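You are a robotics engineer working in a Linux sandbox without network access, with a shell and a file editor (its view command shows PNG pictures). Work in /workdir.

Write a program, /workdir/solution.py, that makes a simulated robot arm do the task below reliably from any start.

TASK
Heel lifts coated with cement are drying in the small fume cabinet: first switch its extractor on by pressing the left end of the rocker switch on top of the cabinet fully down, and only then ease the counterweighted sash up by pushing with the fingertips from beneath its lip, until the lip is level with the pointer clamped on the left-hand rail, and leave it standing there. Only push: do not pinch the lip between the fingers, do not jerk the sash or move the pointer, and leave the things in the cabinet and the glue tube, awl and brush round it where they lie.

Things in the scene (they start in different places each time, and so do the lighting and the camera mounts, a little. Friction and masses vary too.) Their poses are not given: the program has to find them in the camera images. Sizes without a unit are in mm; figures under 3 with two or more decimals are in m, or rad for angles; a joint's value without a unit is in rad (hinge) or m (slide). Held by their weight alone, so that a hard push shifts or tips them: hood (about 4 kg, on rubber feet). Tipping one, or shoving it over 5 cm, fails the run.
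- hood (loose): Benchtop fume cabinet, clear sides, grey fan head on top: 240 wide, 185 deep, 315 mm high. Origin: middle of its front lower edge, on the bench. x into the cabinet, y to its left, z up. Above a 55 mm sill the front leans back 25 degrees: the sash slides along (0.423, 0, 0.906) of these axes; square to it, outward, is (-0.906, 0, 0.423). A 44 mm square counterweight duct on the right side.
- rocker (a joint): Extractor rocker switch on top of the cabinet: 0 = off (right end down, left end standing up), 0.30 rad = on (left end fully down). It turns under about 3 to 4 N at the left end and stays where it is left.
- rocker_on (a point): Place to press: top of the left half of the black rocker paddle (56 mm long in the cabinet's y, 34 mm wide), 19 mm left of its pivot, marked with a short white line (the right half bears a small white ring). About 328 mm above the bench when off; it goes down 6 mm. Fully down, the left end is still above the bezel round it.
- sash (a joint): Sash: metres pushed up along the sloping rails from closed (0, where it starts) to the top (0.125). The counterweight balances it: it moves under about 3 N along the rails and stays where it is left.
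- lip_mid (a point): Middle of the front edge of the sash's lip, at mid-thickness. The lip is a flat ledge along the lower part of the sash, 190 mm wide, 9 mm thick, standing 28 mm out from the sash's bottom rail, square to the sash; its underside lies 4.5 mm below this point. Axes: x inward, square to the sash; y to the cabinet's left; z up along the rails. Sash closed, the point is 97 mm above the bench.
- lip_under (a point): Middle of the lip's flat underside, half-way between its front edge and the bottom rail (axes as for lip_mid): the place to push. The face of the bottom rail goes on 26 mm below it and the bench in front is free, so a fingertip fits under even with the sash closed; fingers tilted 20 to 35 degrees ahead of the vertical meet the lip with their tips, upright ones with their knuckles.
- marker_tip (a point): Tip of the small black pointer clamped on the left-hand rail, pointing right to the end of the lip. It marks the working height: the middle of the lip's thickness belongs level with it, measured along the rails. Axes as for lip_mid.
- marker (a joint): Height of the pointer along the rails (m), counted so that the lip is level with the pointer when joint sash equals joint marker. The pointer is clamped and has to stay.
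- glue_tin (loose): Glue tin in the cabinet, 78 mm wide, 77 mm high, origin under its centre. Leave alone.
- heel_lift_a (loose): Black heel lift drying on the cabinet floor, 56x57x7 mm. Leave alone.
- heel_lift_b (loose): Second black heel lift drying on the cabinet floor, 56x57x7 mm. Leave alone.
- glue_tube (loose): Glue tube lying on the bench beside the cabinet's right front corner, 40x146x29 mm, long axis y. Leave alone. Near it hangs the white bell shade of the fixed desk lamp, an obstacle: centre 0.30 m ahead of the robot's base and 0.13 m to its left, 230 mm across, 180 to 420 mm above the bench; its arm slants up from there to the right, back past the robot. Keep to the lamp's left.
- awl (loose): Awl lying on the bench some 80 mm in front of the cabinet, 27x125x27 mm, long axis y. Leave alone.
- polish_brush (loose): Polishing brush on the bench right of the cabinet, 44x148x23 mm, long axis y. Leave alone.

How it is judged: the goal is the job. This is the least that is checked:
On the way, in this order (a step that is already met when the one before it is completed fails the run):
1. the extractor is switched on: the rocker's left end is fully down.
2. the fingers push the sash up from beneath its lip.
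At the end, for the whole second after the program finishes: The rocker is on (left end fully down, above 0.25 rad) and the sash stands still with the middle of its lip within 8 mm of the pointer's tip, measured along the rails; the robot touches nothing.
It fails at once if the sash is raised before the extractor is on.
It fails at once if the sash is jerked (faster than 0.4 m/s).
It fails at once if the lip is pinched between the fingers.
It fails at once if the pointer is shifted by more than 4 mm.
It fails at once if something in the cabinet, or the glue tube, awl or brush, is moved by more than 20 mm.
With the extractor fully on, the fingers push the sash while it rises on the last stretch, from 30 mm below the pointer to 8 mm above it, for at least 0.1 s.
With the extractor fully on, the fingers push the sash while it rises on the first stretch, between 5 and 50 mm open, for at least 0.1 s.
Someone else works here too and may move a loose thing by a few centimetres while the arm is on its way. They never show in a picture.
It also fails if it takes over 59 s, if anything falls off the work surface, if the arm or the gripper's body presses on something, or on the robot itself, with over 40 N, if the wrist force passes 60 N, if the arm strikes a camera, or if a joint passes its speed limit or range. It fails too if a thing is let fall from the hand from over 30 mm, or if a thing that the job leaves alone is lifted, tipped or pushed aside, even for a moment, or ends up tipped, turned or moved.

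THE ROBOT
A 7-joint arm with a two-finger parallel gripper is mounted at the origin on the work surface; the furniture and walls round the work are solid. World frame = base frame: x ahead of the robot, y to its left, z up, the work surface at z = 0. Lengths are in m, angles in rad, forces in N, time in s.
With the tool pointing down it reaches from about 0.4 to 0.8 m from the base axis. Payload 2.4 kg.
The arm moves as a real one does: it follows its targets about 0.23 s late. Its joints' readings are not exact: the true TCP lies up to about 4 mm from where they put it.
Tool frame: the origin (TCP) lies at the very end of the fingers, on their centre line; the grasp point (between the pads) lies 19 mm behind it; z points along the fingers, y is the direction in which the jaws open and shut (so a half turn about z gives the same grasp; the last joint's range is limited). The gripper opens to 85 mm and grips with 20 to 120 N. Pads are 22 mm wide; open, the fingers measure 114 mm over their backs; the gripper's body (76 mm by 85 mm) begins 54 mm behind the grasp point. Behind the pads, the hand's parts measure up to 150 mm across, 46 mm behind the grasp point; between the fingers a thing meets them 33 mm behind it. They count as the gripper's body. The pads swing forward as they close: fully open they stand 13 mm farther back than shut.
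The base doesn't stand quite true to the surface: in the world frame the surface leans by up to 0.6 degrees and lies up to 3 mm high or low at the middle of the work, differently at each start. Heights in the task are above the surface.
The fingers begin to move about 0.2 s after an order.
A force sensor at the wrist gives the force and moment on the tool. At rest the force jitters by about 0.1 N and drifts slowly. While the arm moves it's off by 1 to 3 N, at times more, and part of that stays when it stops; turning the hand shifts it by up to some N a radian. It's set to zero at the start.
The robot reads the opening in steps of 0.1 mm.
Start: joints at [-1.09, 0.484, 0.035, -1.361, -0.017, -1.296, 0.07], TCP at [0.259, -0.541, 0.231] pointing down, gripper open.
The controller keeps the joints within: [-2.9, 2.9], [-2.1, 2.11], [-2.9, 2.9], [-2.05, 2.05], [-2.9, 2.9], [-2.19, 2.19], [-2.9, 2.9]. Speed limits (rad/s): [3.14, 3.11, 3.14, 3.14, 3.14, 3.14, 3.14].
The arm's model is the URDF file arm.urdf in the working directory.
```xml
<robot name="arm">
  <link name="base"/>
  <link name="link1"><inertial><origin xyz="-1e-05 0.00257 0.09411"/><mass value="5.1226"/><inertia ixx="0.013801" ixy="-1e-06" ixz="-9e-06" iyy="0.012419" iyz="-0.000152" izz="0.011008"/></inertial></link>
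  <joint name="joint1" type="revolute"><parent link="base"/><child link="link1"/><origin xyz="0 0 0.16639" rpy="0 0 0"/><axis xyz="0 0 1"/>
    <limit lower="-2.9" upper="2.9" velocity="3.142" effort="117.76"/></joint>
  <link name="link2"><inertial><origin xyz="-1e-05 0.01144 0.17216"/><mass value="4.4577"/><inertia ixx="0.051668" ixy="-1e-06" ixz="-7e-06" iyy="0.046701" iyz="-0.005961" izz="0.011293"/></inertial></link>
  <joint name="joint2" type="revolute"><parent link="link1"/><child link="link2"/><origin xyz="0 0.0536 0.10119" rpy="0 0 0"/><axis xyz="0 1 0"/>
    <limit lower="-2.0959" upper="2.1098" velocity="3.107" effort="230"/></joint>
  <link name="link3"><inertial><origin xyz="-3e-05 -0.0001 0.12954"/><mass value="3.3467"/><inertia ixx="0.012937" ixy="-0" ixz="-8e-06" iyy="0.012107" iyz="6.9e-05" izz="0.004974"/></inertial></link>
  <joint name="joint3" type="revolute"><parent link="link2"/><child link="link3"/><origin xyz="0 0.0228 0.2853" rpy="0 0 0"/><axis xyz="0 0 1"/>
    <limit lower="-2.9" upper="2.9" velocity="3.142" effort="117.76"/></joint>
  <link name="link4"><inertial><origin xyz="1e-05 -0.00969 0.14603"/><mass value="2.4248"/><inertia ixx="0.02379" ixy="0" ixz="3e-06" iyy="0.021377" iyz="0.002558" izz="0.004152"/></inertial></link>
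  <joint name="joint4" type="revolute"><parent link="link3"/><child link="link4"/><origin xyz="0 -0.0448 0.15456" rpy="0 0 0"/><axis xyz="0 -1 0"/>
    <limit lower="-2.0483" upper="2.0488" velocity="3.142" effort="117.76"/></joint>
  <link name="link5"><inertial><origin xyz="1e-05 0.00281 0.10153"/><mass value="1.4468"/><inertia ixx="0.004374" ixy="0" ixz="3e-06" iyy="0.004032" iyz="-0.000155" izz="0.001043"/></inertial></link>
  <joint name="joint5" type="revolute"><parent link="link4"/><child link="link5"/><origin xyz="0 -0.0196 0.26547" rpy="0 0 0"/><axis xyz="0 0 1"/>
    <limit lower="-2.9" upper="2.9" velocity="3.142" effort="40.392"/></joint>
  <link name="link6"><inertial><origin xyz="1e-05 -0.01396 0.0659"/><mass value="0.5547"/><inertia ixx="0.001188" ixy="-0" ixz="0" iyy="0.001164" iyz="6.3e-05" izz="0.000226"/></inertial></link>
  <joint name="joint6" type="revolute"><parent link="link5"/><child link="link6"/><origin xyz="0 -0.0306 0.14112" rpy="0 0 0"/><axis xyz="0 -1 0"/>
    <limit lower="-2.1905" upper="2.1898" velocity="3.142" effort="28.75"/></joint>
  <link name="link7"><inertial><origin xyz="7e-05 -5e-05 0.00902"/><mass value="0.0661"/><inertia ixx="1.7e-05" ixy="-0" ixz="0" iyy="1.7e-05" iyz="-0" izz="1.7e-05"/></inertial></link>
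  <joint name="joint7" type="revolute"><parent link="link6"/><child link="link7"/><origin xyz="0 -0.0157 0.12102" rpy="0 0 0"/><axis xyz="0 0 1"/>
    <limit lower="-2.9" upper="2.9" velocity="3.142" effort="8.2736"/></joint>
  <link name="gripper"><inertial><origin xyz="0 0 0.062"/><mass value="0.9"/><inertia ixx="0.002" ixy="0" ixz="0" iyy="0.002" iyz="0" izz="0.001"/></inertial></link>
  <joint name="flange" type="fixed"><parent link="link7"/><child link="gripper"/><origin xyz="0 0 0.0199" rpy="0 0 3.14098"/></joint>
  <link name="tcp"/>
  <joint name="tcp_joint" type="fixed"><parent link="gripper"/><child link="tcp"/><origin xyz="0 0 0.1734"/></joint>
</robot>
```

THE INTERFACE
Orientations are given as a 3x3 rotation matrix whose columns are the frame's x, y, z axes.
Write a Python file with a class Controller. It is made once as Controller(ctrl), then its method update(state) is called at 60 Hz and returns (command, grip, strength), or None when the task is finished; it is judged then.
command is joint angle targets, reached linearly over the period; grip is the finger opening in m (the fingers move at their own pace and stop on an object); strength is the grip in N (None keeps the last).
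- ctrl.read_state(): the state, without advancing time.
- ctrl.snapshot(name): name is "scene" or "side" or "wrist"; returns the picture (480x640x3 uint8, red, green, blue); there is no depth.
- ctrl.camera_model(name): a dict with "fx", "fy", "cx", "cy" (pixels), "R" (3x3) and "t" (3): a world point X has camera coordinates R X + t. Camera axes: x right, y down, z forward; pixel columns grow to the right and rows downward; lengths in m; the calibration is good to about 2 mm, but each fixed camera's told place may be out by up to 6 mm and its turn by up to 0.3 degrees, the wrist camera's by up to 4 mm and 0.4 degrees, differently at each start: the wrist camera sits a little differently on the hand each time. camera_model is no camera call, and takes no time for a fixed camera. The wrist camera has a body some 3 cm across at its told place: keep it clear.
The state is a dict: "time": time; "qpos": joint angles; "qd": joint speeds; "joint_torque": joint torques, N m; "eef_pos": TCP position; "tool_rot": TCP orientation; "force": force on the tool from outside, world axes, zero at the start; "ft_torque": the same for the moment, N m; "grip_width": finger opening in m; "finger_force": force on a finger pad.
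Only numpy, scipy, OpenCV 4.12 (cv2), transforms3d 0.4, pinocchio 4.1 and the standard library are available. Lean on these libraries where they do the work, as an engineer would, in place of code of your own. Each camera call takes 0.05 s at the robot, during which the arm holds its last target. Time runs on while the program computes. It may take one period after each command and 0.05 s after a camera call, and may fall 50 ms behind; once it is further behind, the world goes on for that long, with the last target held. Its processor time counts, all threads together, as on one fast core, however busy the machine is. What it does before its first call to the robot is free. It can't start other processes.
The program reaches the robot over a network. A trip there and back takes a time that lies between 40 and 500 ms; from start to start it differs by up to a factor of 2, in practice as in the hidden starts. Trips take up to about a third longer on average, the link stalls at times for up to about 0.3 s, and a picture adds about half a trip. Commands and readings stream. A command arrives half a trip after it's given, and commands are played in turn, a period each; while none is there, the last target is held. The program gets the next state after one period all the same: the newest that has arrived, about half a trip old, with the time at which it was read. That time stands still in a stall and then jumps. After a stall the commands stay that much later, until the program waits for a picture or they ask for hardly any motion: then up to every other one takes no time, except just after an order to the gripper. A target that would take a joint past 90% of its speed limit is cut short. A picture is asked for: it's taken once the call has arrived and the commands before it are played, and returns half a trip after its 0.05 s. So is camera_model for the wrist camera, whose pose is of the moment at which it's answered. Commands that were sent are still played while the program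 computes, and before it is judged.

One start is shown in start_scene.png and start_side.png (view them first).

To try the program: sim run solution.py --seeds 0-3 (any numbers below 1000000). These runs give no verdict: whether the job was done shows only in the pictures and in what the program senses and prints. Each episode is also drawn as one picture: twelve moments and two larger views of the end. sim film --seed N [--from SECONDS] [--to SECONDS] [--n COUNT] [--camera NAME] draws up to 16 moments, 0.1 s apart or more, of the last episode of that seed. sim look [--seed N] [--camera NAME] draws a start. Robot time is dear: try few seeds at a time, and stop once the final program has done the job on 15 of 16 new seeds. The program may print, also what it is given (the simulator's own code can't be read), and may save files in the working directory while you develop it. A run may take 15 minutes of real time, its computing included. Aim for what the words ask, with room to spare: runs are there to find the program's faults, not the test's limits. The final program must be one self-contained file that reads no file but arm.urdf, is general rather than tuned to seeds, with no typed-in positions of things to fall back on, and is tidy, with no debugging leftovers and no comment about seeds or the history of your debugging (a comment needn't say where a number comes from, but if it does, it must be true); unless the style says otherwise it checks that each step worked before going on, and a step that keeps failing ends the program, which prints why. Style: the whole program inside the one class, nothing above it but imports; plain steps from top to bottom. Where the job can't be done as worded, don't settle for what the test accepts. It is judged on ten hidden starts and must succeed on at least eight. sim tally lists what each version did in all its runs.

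View /workdir/start_scene.png

View /workdir/start_side.png

```bash
cd /workdir; ls -la; sim --help; sim run --help; sim look --help; sim film --help; nproc; python -V
```

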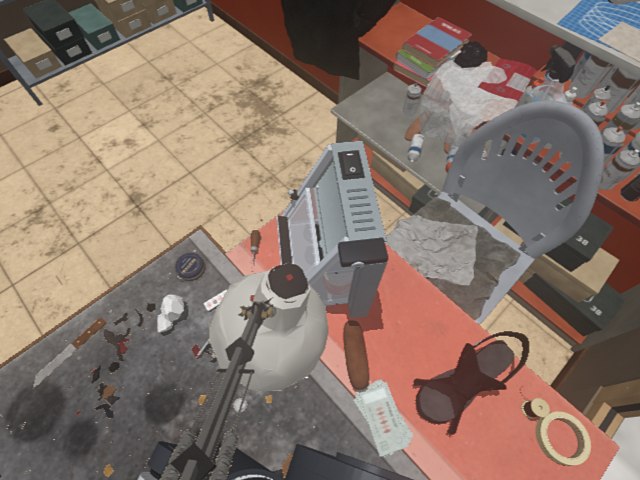

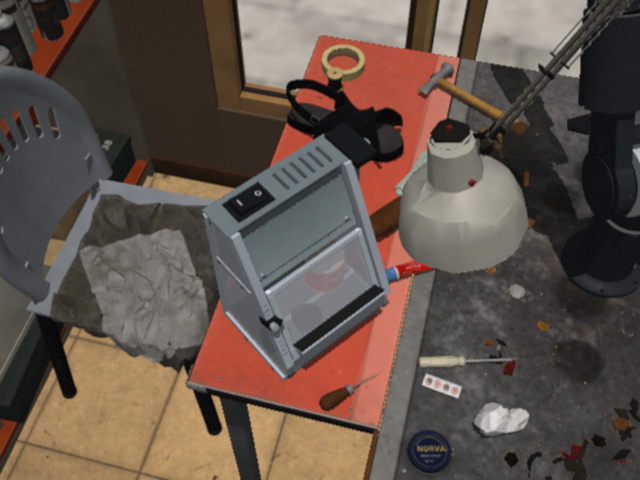

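```text
total 912
drwxr-xr-x  3 agent agent   4096 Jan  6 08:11 .
drwxr-xr-x 23 root  root    4096 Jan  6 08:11 ..
-rw-r--r--  1 agent agent   3470 Jan  1  1970 arm.urdf
drwxr-xr-x  2 agent agent   4096 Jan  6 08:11 pics
-rw-r--r--  1 agent agent 452502 Jan  1  1970 start_scene.png
-rw-r--r--  1 agent agent 459970 Jan  1  1970 start_side.png
usage: sim [-h] {run,look,film,tally} ...

positional arguments:
  {run,look,film,tally}

options:
  -h, --help            show this help message and exit
usage: sim run [-h] [--seeds SEEDS] [--film] program

positional arguments:
  program

options:
  -h, --help     show this help message and exit
  --seeds SEEDS
  --film
usage: sim look [-h] [--seed SEED] [--camera CAMERA]

options:
  -h, --help       show this help message and exit
  --seed SEED
  --camera CAMERA
usage: sim film [-h] [--seed SEED] [--from START] [--to STOP] [--n N]
                [--camera CAMERA]

options:
  -h, --help       show this help message and exit
  --seed SEED
  --from START
  --to STOP
  --n N
  --camera CAMERA
4
Python 3.13.15
```

```bash
cd /workdir; mkdir -p dev data; cat > dev/probe0.py <<'E'
import numpy as np, cv2, pickle, time, os
class Controller:
    def __init__(s, ctrl):
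        s.c=ctrl
        d={}
        st=ctrl.read_state(); print(st)
        for n in ("scene","side","wrist"):
            d[n]=(ctrl.snapshot(n),ctrl.camera_model(n)); print(n,d[n][1], ctrl.read_state()['time'])
        d['state']=st
        pickle.dump(d,open('data/p0_%d.pkl'%(time.time()*1000),'wb'))
    def update(s,st): return None
E
sim run dev/probe0.py --seeds 0-7; ls data pics; sim tally
```

```text
seed 0: ran (2.14 s)
  peaks (forces smoothed over 0.04 s; joint_speed as a share of its limit): {'wrist_N': 0.02, 'joint_speed': 0.0}
  printed:
    {'time': 0.0, 'qpos': array([-1.09029542,  0.48451776,  0.03537319, -1.36186387, -0.01701051,
           -1.29651119,  0.07010534]), 'qd': array([-0.00237386, -0.00110747, -0.00211866, -0.00077686,  0.0010425 ,
            0.00470617,  0.00014466]), 'joint_torque': array([-1.18454196e-01, -3.89506241e+01, -1.51983620e+00,  1.42643414e+01,
           -6.17704615e-01,  7.45268311e-03,  1.02894542e-02]), 'eef_pos': array([ 0.25913471, -0.54071939,  0.2309051 ]), 'tool_rot': array([[ 4.32202353e-01, -9.01776559e-01, -4.05692281e-04],
           [-9.01776086e-01, -4.32202542e-01,  9.24159441e-04],
           [-1.00872656e-03, -3.35802880e-05, -9.99999491e-01]]), 'force': array([0., 0., 0.]), 'ft_torque': array([-0.0014874 , -0.0009621 , -0.00223728]), 'finger_force': 0.0, 'grip_width': 0.08540999999999999}
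    scene {'fx': 382.59559721742477, 'fy': 382.59559721742477, 'cx': 319.09584595570806, 'cy': 240.52776740276823, 'R': array([[ 0.69416656, -0.71945506, -0.02274224],
           [-0.63830599, -0.60065138, -0.48143886],
           [ 0.33271347,  0.34871527, -0.87618458]]), 't': array([-0.20126941,  0.52108152,  0.78389567])} 0.1917
    side {'fx': 780.5478088009846, 'fy': 780.5478088009846, 'cx': 312.53001440280235, 'cy': 238.69029084431972, 'R': array([[-0.97364851, -0.22790936, -0.00811799],
           [-0.18014865,  0.79046285, -0.58541861],
           [ 0.13983935, -0.56852952, -0.81069054]]), 't': array([0.52824092, 0.06101581, 1.5257292 ])} 0.4167
    wrist {'fx': 412.5133412130663, 'fy': 412.5133412130663, 'cx': 324.0569230453572, 'cy': 234.033656430271, 'R': array([[-0.90158866, -0.4325928 ,  0.00116222],
           [-0.41505993,  0.86579843,  0.27949659],
           [-0.12191446,  0.25150857, -0.96014598]]), 't': array([0.00122854, 0.53844199, 0.54885764])} 0.7833
seed 1: ran (2.02 s)
  peaks (forces smoothed over 0.04 s; joint_speed as a share of its limit): {'wrist_N': 0.02, 'joint_speed': 0.0}
  printed:
    {'time': 0.0, 'qpos': array([-1.09031666,  0.48452236,  0.03536144, -1.36105798, -0.01701277,
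           -1.29649901,  0.07009822]), 'qd': array([-0.00200262, -0.00027621,  0.0024975 ,  0.00229093,  0.00157473,
            0.00222711,  0.00105491]), 'joint_torque': array([ 2.42671214e-01, -3.90056593e+01, -1.36389605e+00,  1.66570660e+01,
           -5.86635988e-01,  9.54967667e-03,  1.01099776e-02]), 'eef_pos': array([ 0.25928106, -0.54103091,  0.23121831]), 'tool_rot': array([[ 4.32169065e-01, -9.01792603e-01, -1.39059848e-05],
           [-9.01792582e-01, -4.32169058e-01,  2.11515735e-04],
           [-1.96753061e-04, -7.88702432e-05, -9.99999978e-01]]), 'force': array([0., 0., 0.]), 'ft_torque': array([ 0.00220777, -0.00505128,  0.00149447]), 'finger_force': 0.0, 'grip_width': 0.08540999999999999}
    scene {'fx': 382.59559721742477, 'fy': 382.59559721742477, 'cx': 319.09584595570806, 'cy': 240.52776740276823, 'R': array([[ 0.69531307, -0.71866136, -0.00809845],
           [-0.62924207, -0.60327705, -0.49001145],
           [ 0.34726669,  0.34580725, -0.87167838]]), 't': array([-0.21426489,  0.5583045 ,  0.76315632])} 0.1417
    side {'fx': 780.5478088009846, 'fy': 780.5478088009846, 'cx': 312.53001440280235, 'cy': 238.69029084431972, 'R': array([[-0.97870422, -0.20522993,  0.00432693],
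           [-0.16943163,  0.7957293 , -0.58147038],
           [ 0.11589206, -0.56982063, -0.81355607]]), 't': array([0.52265036, 0.05228652, 1.55614117])} 0.3583
    wrist {'fx': 412.5133412130663, 'fy': 412.5133412130663, 'cx': 324.0569230453572, 'cy': 234.033656430271, 'R': array([[-0.90160836, -0.43255188,  0.00111271],
           [-0.41513799,  0.86602782,  0.27866875],
           [-0.12150233,  0.25078814, -0.96038664]]), 't': array([0.00125315, 0.53903348, 0.54884014])} 0.675
seed 2: ran (2.18 s)
  peaks (forces smoothed over 0.04 s; joint_speed as a share of its limit): {'wrist_N': 0.02, 'joint_speed': 0.0}
  printed:
    {'time': 0.0, 'qpos': array([-1.09028142,  0.48452106,  0.03537209, -1.36186448, -0.01701252,
           -1.2964987 ,  0.07010093]), 'qd': array([ 0.00154445,  0.00076961,  0.00181313, -0.00206004,  0.00096796,
            0.00126961,  0.000636  ]), 'joint_torque': array([-2.08418797e-01, -3.89376915e+01, -1.56677688e+00,  1.42664688e+01,
           -6.19624808e-01,  1.00060893e-02, -1.77361091e-03]), 'eef_pos': array([ 0.25914294, -0.54071936,  0.23090302]), 'tool_rot': array([[ 4.32218573e-01, -9.01768785e-01, -4.03500136e-04],
           [-9.01768321e-01, -4.32218760e-01,  9.15557640e-04],
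           [-1.00002163e-03, -3.18573769e-05, -9.99999499e-01]]), 'force': array([0., 0., 0.]), 'ft_torque': array([ 0.00055602,  0.00290079, -0.00157988]), 'finger_force': 0.0, 'grip_width': 0.08540999999999999}
    scene {'fx': 382.59559721742477, 'fy': 382.59559721742477, 'cx': 319.09584595570806, 'cy': 240.52776740276823, 'R': array([[ 0.70121515, -0.71294173, -0.00337624],
           [-0.62390224, -0.61133468, -0.48684279],
           [ 0.34502653,  0.34348799, -0.87348308]]), 't': array([-0.21673991,  0.5190222 ,  0.78477947])} 0.1833
    side {'fx': 780.5478088009846, 'fy': 780.5478088009846, 'cx': 312.53001440280235, 'cy': 238.69029084431972, 'R': array([[-0.97348808, -0.22788905, -0.01968577],
           [-0.17670315,  0.80389268, -0.56791949],
           [ 0.14524788, -0.54938432, -0.82284866]]), 't': array([0.56244871, 0.0389916 , 1.53049982])} 0.4417
    wrist {'fx': 412.5133412130663, 'fy': 412.5133412130663, 'cx': 324.0569230453572, 'cy': 234.033656430271, 'R': array([[-0.90158569, -0.432599  ,  0.00116084],
           [-0.41506615,  0.86579522,  0.27949727],
           [-0.12191529,  0.25150892, -0.96014578]]), 't': array([0.00120206, 0.53845006, 0.54885475])} 0.8167
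seed 3: ran (2.01 s)
  peaks (forces smoothed over 0.04 s; joint_speed as a share of its limit): {'wrist_N': 0.03, 'joint_speed': 0.0}
  printed:
    {'time': 0.0, 'qpos': array([-1.09027492,  0.48452162,  0.03537335, -1.36105566, -0.01700278,
           -1.29649822,  0.07010235]), 'qd': array([ 2.37048138e-04,  1.11631817e-03, -8.14718862e-04, -5.31305991e-04,
           -3.68767271e-04, -2.51811323e-03,  3.70071695e-06]), 'joint_torque': array([-3.35232378e-01, -3.91873792e+01, -1.66506256e+00,  1.66011576e+01,
           -6.29168298e-01, -8.60729354e-05,  1.23229675e-02]), 'eef_pos': array([ 0.25931306, -0.54101748,  0.23121868]), 'tool_rot': array([[ 4.32210012e-01, -9.01772979e-01,  1.23650226e-06],
           [-9.01772958e-01, -4.32210002e-01,  2.15457006e-04],
           [-1.93758877e-04, -9.42377193e-05, -9.99999977e-01]]), 'force': array([0., 0., 0.]), 'ft_torque': array([-0.00146937, -0.00204269, -0.00312362]), 'finger_force': 0.0, 'grip_width': 0.08540999999999999}
    scene {'fx': 382.59559721742477, 'fy': 382.59559721742477, 'cx': 319.09584595570806, 'cy': 240.52776740276823, 'R': array([[ 0.74413712, -0.66771796,  0.02031417],
           [-0.57159584, -0.65216347, -0.49795683],
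           [ 0.34574288,  0.35893667, -0.86696385]]), 't': array([-0.2339948 ,  0.52619565,  0.77515519])} 0.15
    side {'fx': 780.5478088009846, 'fy': 780.5478088009846, 'cx': 312.53001440280235, 'cy': 238.69029084431972, 'R': array([[-0.95848819, -0.28506638,  0.00612833],
           [-0.23703832,  0.78468827, -0.5727802 ],
           [ 0.15847155, -0.5504557 , -0.81968609]]), 't': array([0.54644099, 0.06757907, 1.5218672 ])} 0.35
    wrist {'fx': 412.5133412130663, 'fy': 412.5133412130663, 'cx': 324.0569230453572, 'cy': 234.033656430271, 'R': array([[-0.90158634, -0.43259781,  0.0011014 ],
           [-0.41518526,  0.86600597,  0.27866622],
           [-0.12150421,  0.25078437, -0.96038738]]), 't': array([0.00126266, 0.53903665, 0.54883954])} 0.6583
seed 4: ran (1.98 s)
  peaks (forces smoothed over 0.04 s; joint_speed as a share of its limit): {'wrist_N': 0.02, 'joint_speed': 0.0}
  printed:
    {'time': 0.0, 'qpos': array([-1.09031265,  0.48452098,  0.03536412, -1.36186147, -0.01701174,
           -1.29649771,  0.07009432]), 'qd': array([-7.76060131e-04, -1.26887505e-03, -9.62713627e-04,  6.07269872e-04,
            1.02985901e-03, -3.26022953e-04, -5.95123973e-05]), 'joint_torque': array([ 2.00839165e-01, -3.90914048e+01, -1.40843316e+00,  1.42432810e+01,
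           -6.01606130e-01,  1.33207292e-02, -4.46495493e-03]), 'eef_pos': array([ 0.25912283, -0.54073013,  0.23090457]), 'tool_rot': array([[ 4.32189782e-01, -9.01782584e-01, -4.04107506e-04],
           [-9.01782125e-01, -4.32189970e-01,  9.10674369e-04],
           [-9.95881496e-04, -2.91672319e-05, -9.99999504e-01]]), 'force': array([0., 0., 0.]), 'ft_torque': array([ 0.00580187, -0.00416715,  0.00623055]), 'finger_force': 0.0, 'grip_width': 0.08540999999999999}
    scene {'fx': 382.59559721742477, 'fy': 382.59559721742477, 'cx': 319.09584595570806, 'cy': 240.52776740276823, 'R': array([[ 0.68791367, -0.72579119, -0.00139041],
           [-0.64548159, -0.61091709, -0.45840356],
           [ 0.33185584,  0.31623955, -0.88874307]]), 't': array([-0.21098874,  0.54169323,  0.80284409])} 0.15
    side {'fx': 780.5478088009846, 'fy': 780.5478088009846, 'cx': 312.53001440280235, 'cy': 238.69029084431972, 'R': array([[-0.96201683, -0.2720308 ,  0.02286627],
           [-0.23241056,  0.77219491, -0.59135468],
           [ 0.14320946, -0.57420751, -0.80608733]]), 't': array([0.54376982, 0.10486705, 1.54696903])} 0.325
    wrist {'fx': 412.5133412130663, 'fy': 412.5133412130663, 'cx': 324.0569230453572, 'cy': 234.033656430271, 'R': array([[-0.90159979, -0.43256959,  0.00116691],
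           [-0.41503727,  0.86581134,  0.27949024],
           [-0.1219093 ,  0.25150403, -0.96014782]]), 't': array([0.00121385, 0.53844378, 0.54885186])} 0.6417
seed 5: ran (2.03 s)
  peaks (forces smoothed over 0.04 s; joint_speed as a share of its limit): {'wrist_N': 0.04, 'joint_speed': 0.0}
  printed:
    {'time': 0.0, 'qpos': array([-1.0902861 ,  0.48451876,  0.03536914, -1.36106175, -0.01700784,
           -1.29651017,  0.07009317]), 'qd': array([-0.00112346, -0.00209347,  0.00081642,  0.00058681,  0.00084   ,
           -0.00340207, -0.00115202]), 'joint_torque': array([-1.79789492e-01, -3.88762519e+01, -1.53123203e+00,  1.66567290e+01,
           -6.25468941e-01,  1.29493404e-02,  1.47995408e-02]), 'eef_pos': array([ 0.25930046, -0.54101649,  0.23121842]), 'tool_rot': array([[ 4.32206171e-01, -9.01774820e-01, -1.23013421e-05],
           [-9.01774796e-01, -4.32206163e-01,  2.25319245e-04],
           [-2.08503938e-04, -8.62913282e-05, -9.99999975e-01]]), 'force': array([0., 0., 0.]), 'ft_torque': array([-0.00049032,  0.00131245,  0.00210386]), 'finger_force': 0.0, 'grip_width': 0.08540999999999999}
    scene {'fx': 382.59559721742477, 'fy': 382.59559721742477, 'cx': 319.09584595570806, 'cy': 240.52776740276823, 'R': array([[ 0.66781177, -0.74421039, -0.01335406],
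           [-0.64377768, -0.56849813, -0.51221106],
           [ 0.37360103,  0.35065762, -0.85875579]]), 't': array([-0.19321901,  0.57139031,  0.74533822])} 0.1583
    side {'fx': 780.5478088009846, 'fy': 780.5478088009846, 'cx': 312.53001440280235, 'cy': 238.69029084431972, 'R': array([[-0.98006204, -0.19815772, -0.01455752],
           [-0.15647032,  0.81488259, -0.55810698],
           [ 0.12245588, -0.54470164, -0.8296413 ]]), 't': array([0.53680015, 0.01201765, 1.53089772])} 0.3583
    wrist {'fx': 412.5133412130663, 'fy': 412.5133412130663, 'cx': 324.0569230453572, 'cy': 234.033656430271, 'R': array([[-0.90159349, -0.4325829 ,  0.00110634],
           [-0.4151688 ,  0.86601156,  0.27867337],
           [-0.12150744,  0.25079078, -0.9603853 ]]), 't': array([0.00124913, 0.53903965, 0.54884319])} 0.675
seed 6: ran (1.91 s)
  peaks (forces smoothed over 0.04 s; joint_speed as a share of its limit): {'wrist_N': 0.02, 'joint_speed': 0.0}
  printed:
    {'time': 0.0, 'qpos': array([-1.09031432,  0.48451674,  0.03536304, -1.36186636, -0.01701707,
           -1.296499  ,  0.07009935]), 'qd': array([ 8.88710299e-05, -1.45077060e-03, -1.19278480e-03,  1.09236925e-03,
            4.29932652e-04, -1.39097539e-03, -1.27263189e-06]), 'joint_torque': array([ 1.70183898e-01, -3.89479991e+01, -1.39675493e+00,  1.42649710e+01,
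           -6.10458537e-01,  1.37993005e-02,  2.31391096e-03]), 'eef_pos': array([ 0.25911888, -0.54072958,  0.23090548]), 'tool_rot': array([[ 4.32184250e-01, -9.01785233e-01, -4.10077201e-04],
           [-9.01784774e-01, -4.32184444e-01,  9.09534043e-04],
           [-9.97433356e-04, -2.32849125e-05, -9.99999502e-01]]), 'force': array([0., 0., 0.]), 'ft_torque': array([0.0025525 , 0.00092888, 0.00118387]), 'finger_force': 0.0, 'grip_width': 0.08540999999999999}
    scene {'fx': 382.59559721742477, 'fy': 382.59559721742477, 'cx': 319.09584595570806, 'cy': 240.52776740276823, 'R': array([[ 0.68366584, -0.72963599, -0.01524291],
           [-0.64766312, -0.59696651, -0.47345905],
           [ 0.33635325,  0.33356005, -0.88068393]]), 't': array([-0.20046238,  0.56390687,  0.79187958])} 0.1333
    side {'fx': 780.5478088009846, 'fy': 780.5478088009846, 'cx': 312.53001440280235, 'cy': 238.69029084431972, 'R': array([[-0.96790399, -0.25127693,  0.00466648],
           [-0.21061533,  0.80086728, -0.56058254],
           [ 0.13712423, -0.54357291, -0.82808541]]), 't': array([0.54341159, 0.04427285, 1.54215149])} 0.3
    wrist {'fx': 412.5133412130663, 'fy': 412.5133412130663, 'cx': 324.0569230453572, 'cy': 234.033656430271, 'R': array([[-0.90159878, -0.4325717 ,  0.00116713],
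           [-0.41503841,  0.86580868,  0.27949678],
           [-0.12191291,  0.25150955, -0.96014592]]), 't': array([0.00121596, 0.53843976, 0.54885502])} 0.5667
seed 7: ran (1.94 s)
  peaks (forces smoothed over 0.04 s; joint_speed as a share of its limit): {'wrist_N': 0.02, 'joint_speed': 0.0}
  printed:
    {'time': 0.0, 'qpos': array([-1.09028125,  0.4845212 ,  0.03537169, -1.36187165, -0.01700715,
           -1.29650704,  0.0700991 ]), 'qd': array([ 0.0001402 ,  0.00012535,  0.00192536, -0.00124104,  0.00098756,
            0.0009783 , -0.00084135]), 'joint_torque': array([-2.95604415e-01, -3.89540499e+01, -1.62144660e+00,  1.42771685e+01,
           -6.32161762e-01, -4.84211628e-03,  1.10829548e-02]), 'eef_pos': array([ 0.25914146, -0.54071357,  0.23089991]), 'tool_rot': array([[ 4.32218846e-01, -9.01768653e-01, -4.06858534e-04],
           [-9.01768173e-01, -4.32219036e-01,  9.31651115e-04],
           [-1.01598577e-03, -3.57850933e-05, -9.99999483e-01]]), 'force': array([0., 0., 0.]), 'ft_torque': array([-0.00311577,  0.00208658,  0.00565269]), 'finger_force': 0.0, 'grip_width': 0.08540999999999999}
    scene {'fx': 382.59559721742477, 'fy': 382.59559721742477, 'cx': 319.09584595570806, 'cy': 240.52776740276823, 'R': array([[ 0.65093501, -0.75903631, -0.01214505],
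           [-0.65242415, -0.551184  , -0.52013356],
           [ 0.3881061 ,  0.34649687, -0.85399858]]), 't': array([-0.19096578,  0.5523216 ,  0.75129893])} 0.1417
    side {'fx': 780.5478088009846, 'fy': 780.5478088009846, 'cx': 312.53001440280235, 'cy': 238.69029084431972, 'R': array([[-0.96325688, -0.26850804,  0.00629431],
           [-0.22284917,  0.78593834, -0.57674879],
           [ 0.14991475, -0.55695993, -0.81689731]]), 't': array([0.53461633, 0.08040181, 1.50282086])} 0.325
    wrist {'fx': 412.5133412130663, 'fy': 412.5133412130663, 'cx': 324.0569230453572, 'cy': 234.033656430271, 'R': array([[-0.90158186, -0.43260699,  0.00115886],
           [-0.41507431,  0.86579128,  0.27949735],
           [-0.12191584,  0.25150873, -0.96014576]]), 't': array([0.00120974, 0.53843364, 0.54885063])} 0.6
8 run
data:
p0_1799223104974.pkl
p0_1799223105010.pkl
p0_1799223105028.pkl
p0_1799223105238.pkl
p0_1799223110489.pkl
p0_1799223110503.pkl
p0_1799223110823.pkl
p0_1799223110956.pkl

pics:
version 1, dev/probe0.py: 8 runs, on seeds 0-7; peak wrist force 0 N, highest fall 0 mm, largest shift of a thing to be left alone 0 mm
The program as it stands hasn't run.
```

```bash
cd /workdir; cat > dev/v0.py <<'E'
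import pickle,glob,cv2,numpy as np
D=[pickle.load(open(f,'rb')) for f in sorted(glob.glob('data/p0*'))]
for n,(x0,y0,x1,y1),k in (('side',(130,90,490,450),1.4),('scene',(200,100,450,350),2)):
    ims=[cv2.resize(d[n][0][y0:y1,x0:x1,::-1],None,fx=k,fy=k,interpolation=cv2.INTER_CUBIC) for d in D]
    cv2.imwrite(f'pics/m_{n}.png',np.vstack([np.hstack(ims[:4]),np.hstack(ims[4:])]))
d=D[0]
cv2.imwrite('pics/w.png',d['wrist'][0][:,:,::-1])
for n in ('scene','side','wrist'):
    m=d[n][1];print(n,-m['R'].T@m['t'])
for d in D:
  m=d['wrist'][1];s=d['state'];print(s['tool_rot'].T@(-m['R'].T@m['t']-s['eef_pos']))
print(s['tool_rot'].T@m['R'].T)
E
python dev/v0.py
```

View /workdir/pics/m_side.png

View /workdir/pics/m_scene.png

View /workdir/pics/w.png

```text
scene [ 0.20689107 -0.09130858  0.93880766]
side [0.29860341 0.94046393 1.28281256]
wrist [ 0.29162478 -0.60390311  0.37688588]
[ 0.07064578 -0.00197177 -0.14568071]
[ 0.07063776 -0.0019487  -0.14565149]
[ 0.0706452 -0.001968  -0.145681 ]
[ 0.07063277 -0.00198006 -0.14565549]
[ 0.07065671 -0.00195909 -0.1456797 ]
[ 0.07062929 -0.00197222 -0.14565231]
[ 0.07062773 -0.00196556 -0.14565351]
[ 0.07062439 -0.00196095 -0.14565628]
[[ 4.29370365e-04 -9.60429928e-01 -2.78521399e-01]
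 [ 9.99999194e-01  7.95240197e-05  1.26738115e-03]
 [-1.19508164e-03 -2.78521719e-01  9.60429187e-01]]
```

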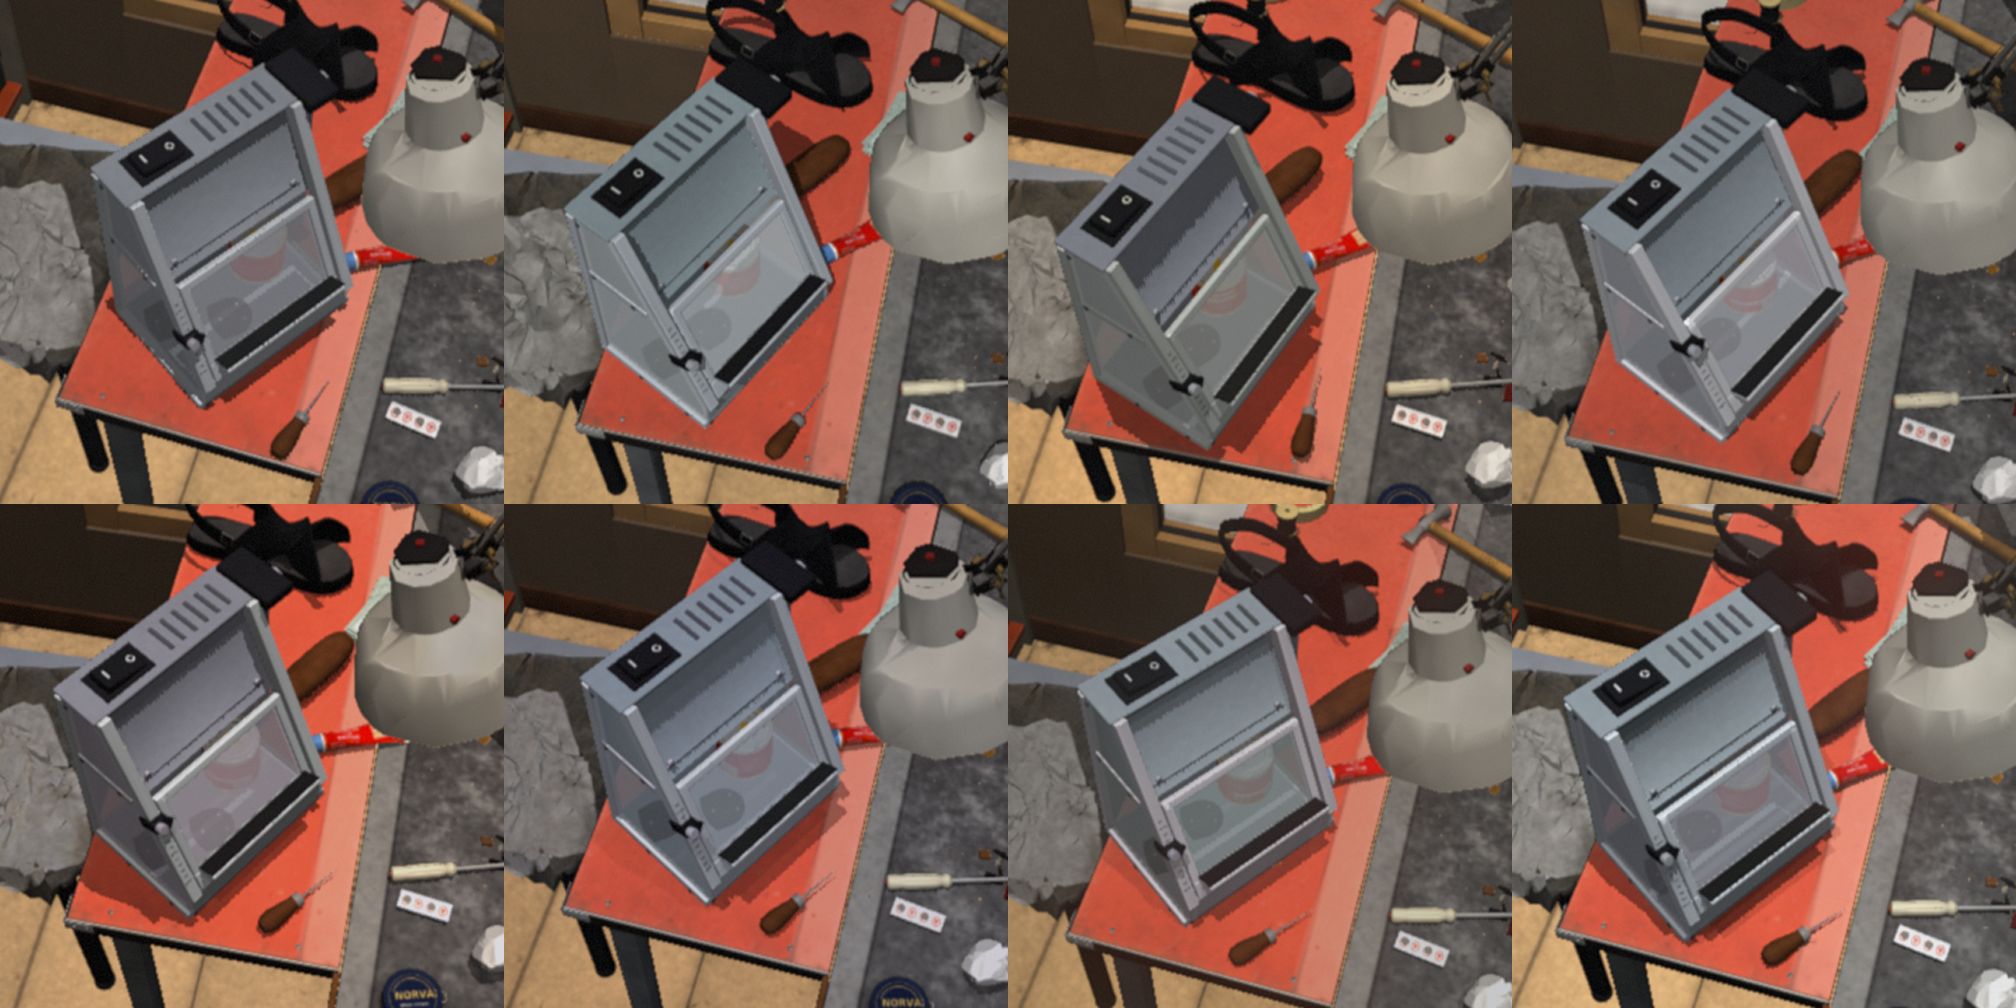

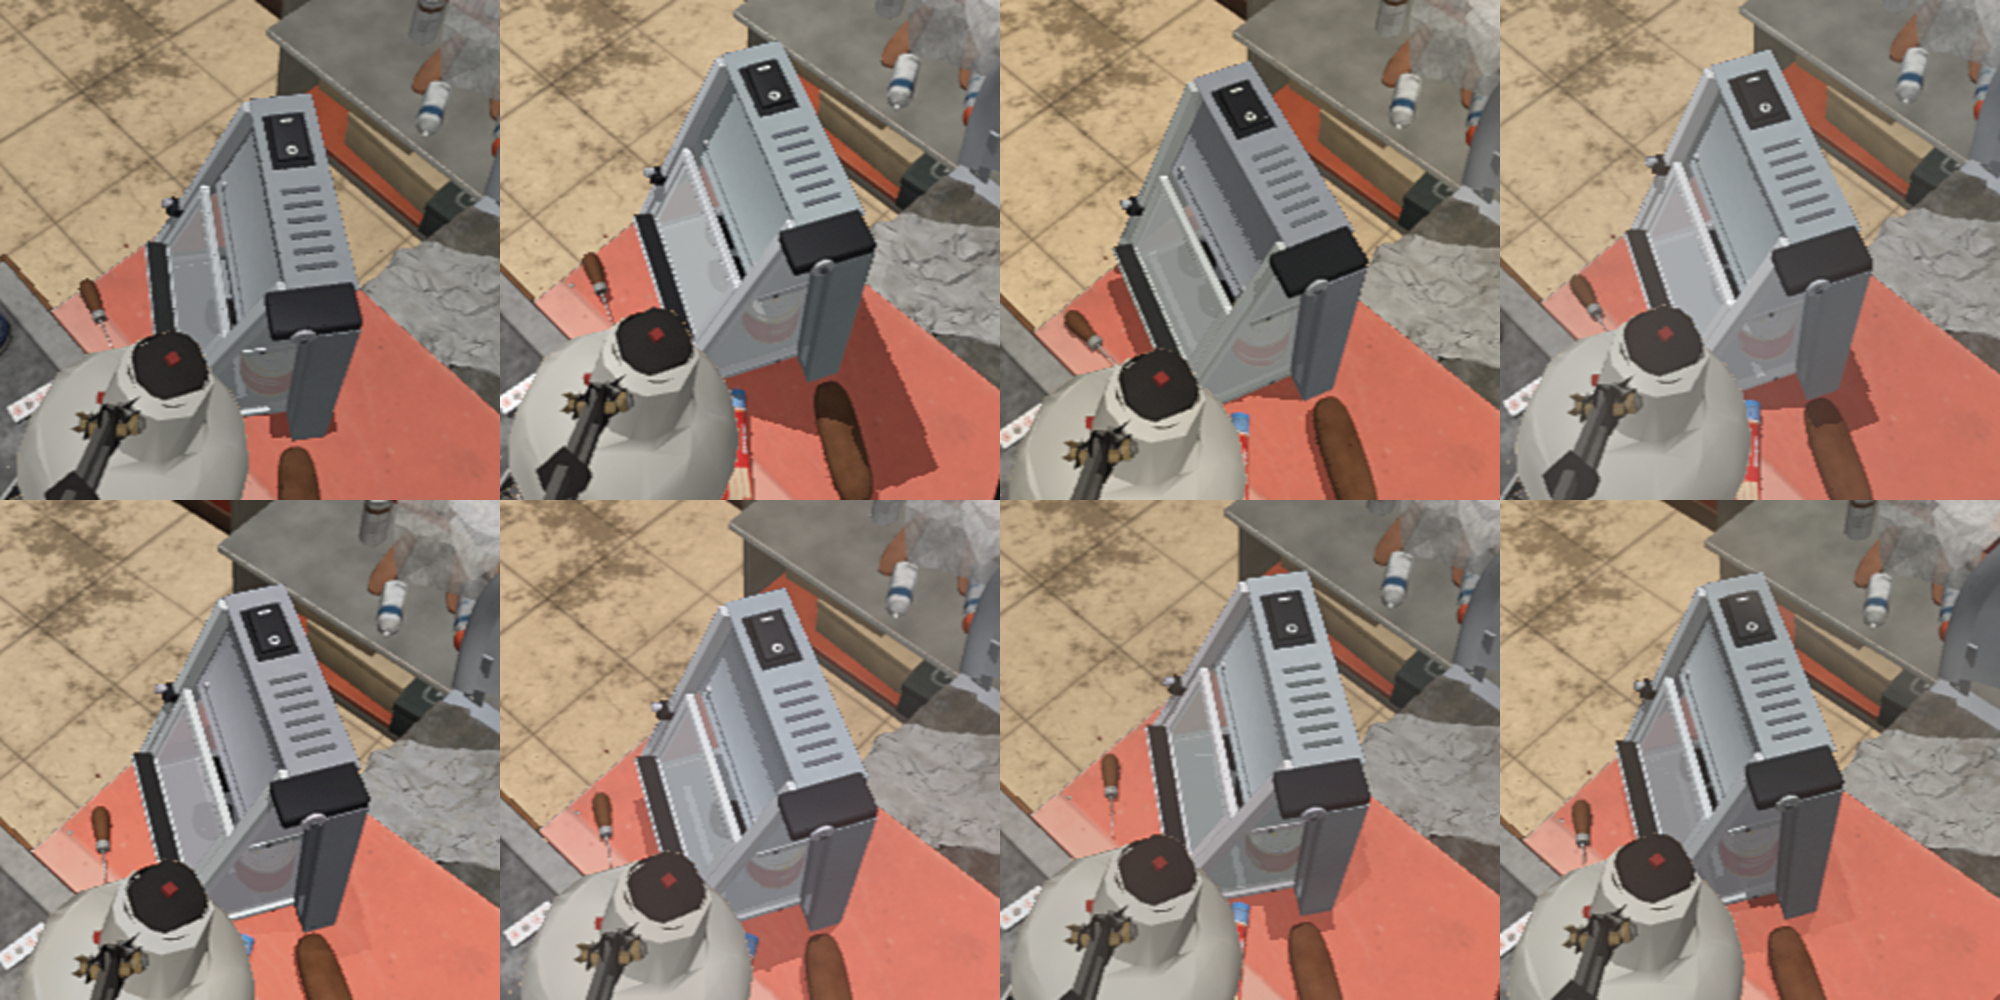

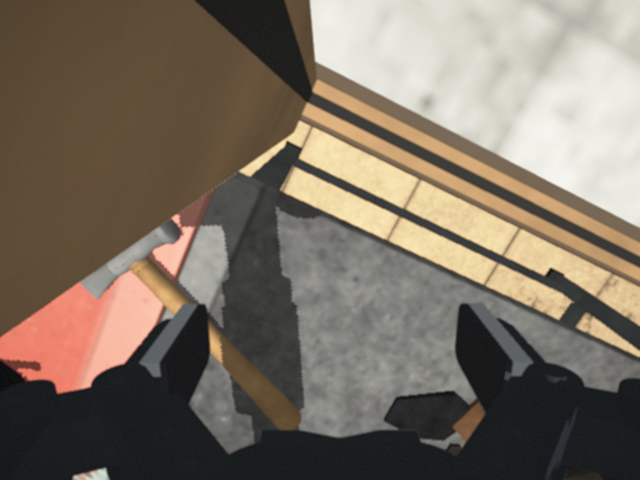

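```bash
cd /workdir; sim look --seed 0; sim look --seed 0 --camera foo; sim film --seed 0 --n 4; sim film --seed 0 --camera foo; ls -R pics; cat > dev/v1.py <<'E'
import pickle,glob,cv2,numpy as np
D=[pickle.load(open(f,'rb')) for f in sorted(glob.glob('data/p0*'))]
for n in ('side','scene'):
  cv2.imwrite(f'pics/big_{n}.png',cv2.resize(D[0][n][0][:,:,::-1],None,fx=2.5,fy=2.5,interpolation=cv2.INTER_CUBIC))
E
python dev/v1.py
```

View /workdir/pics/big_side.png

View /workdir/pics/big_scene.png

```text
picture: /workdir/pics/look_1.png
picture: /workdir/pics/part_0_0.png
pics:
look_1.png
m_scene.png
m_side.png
part_0_0.png
w.png
refused: cameras: scene, side, wrist
refused: cameras: scene, side, wrist
```

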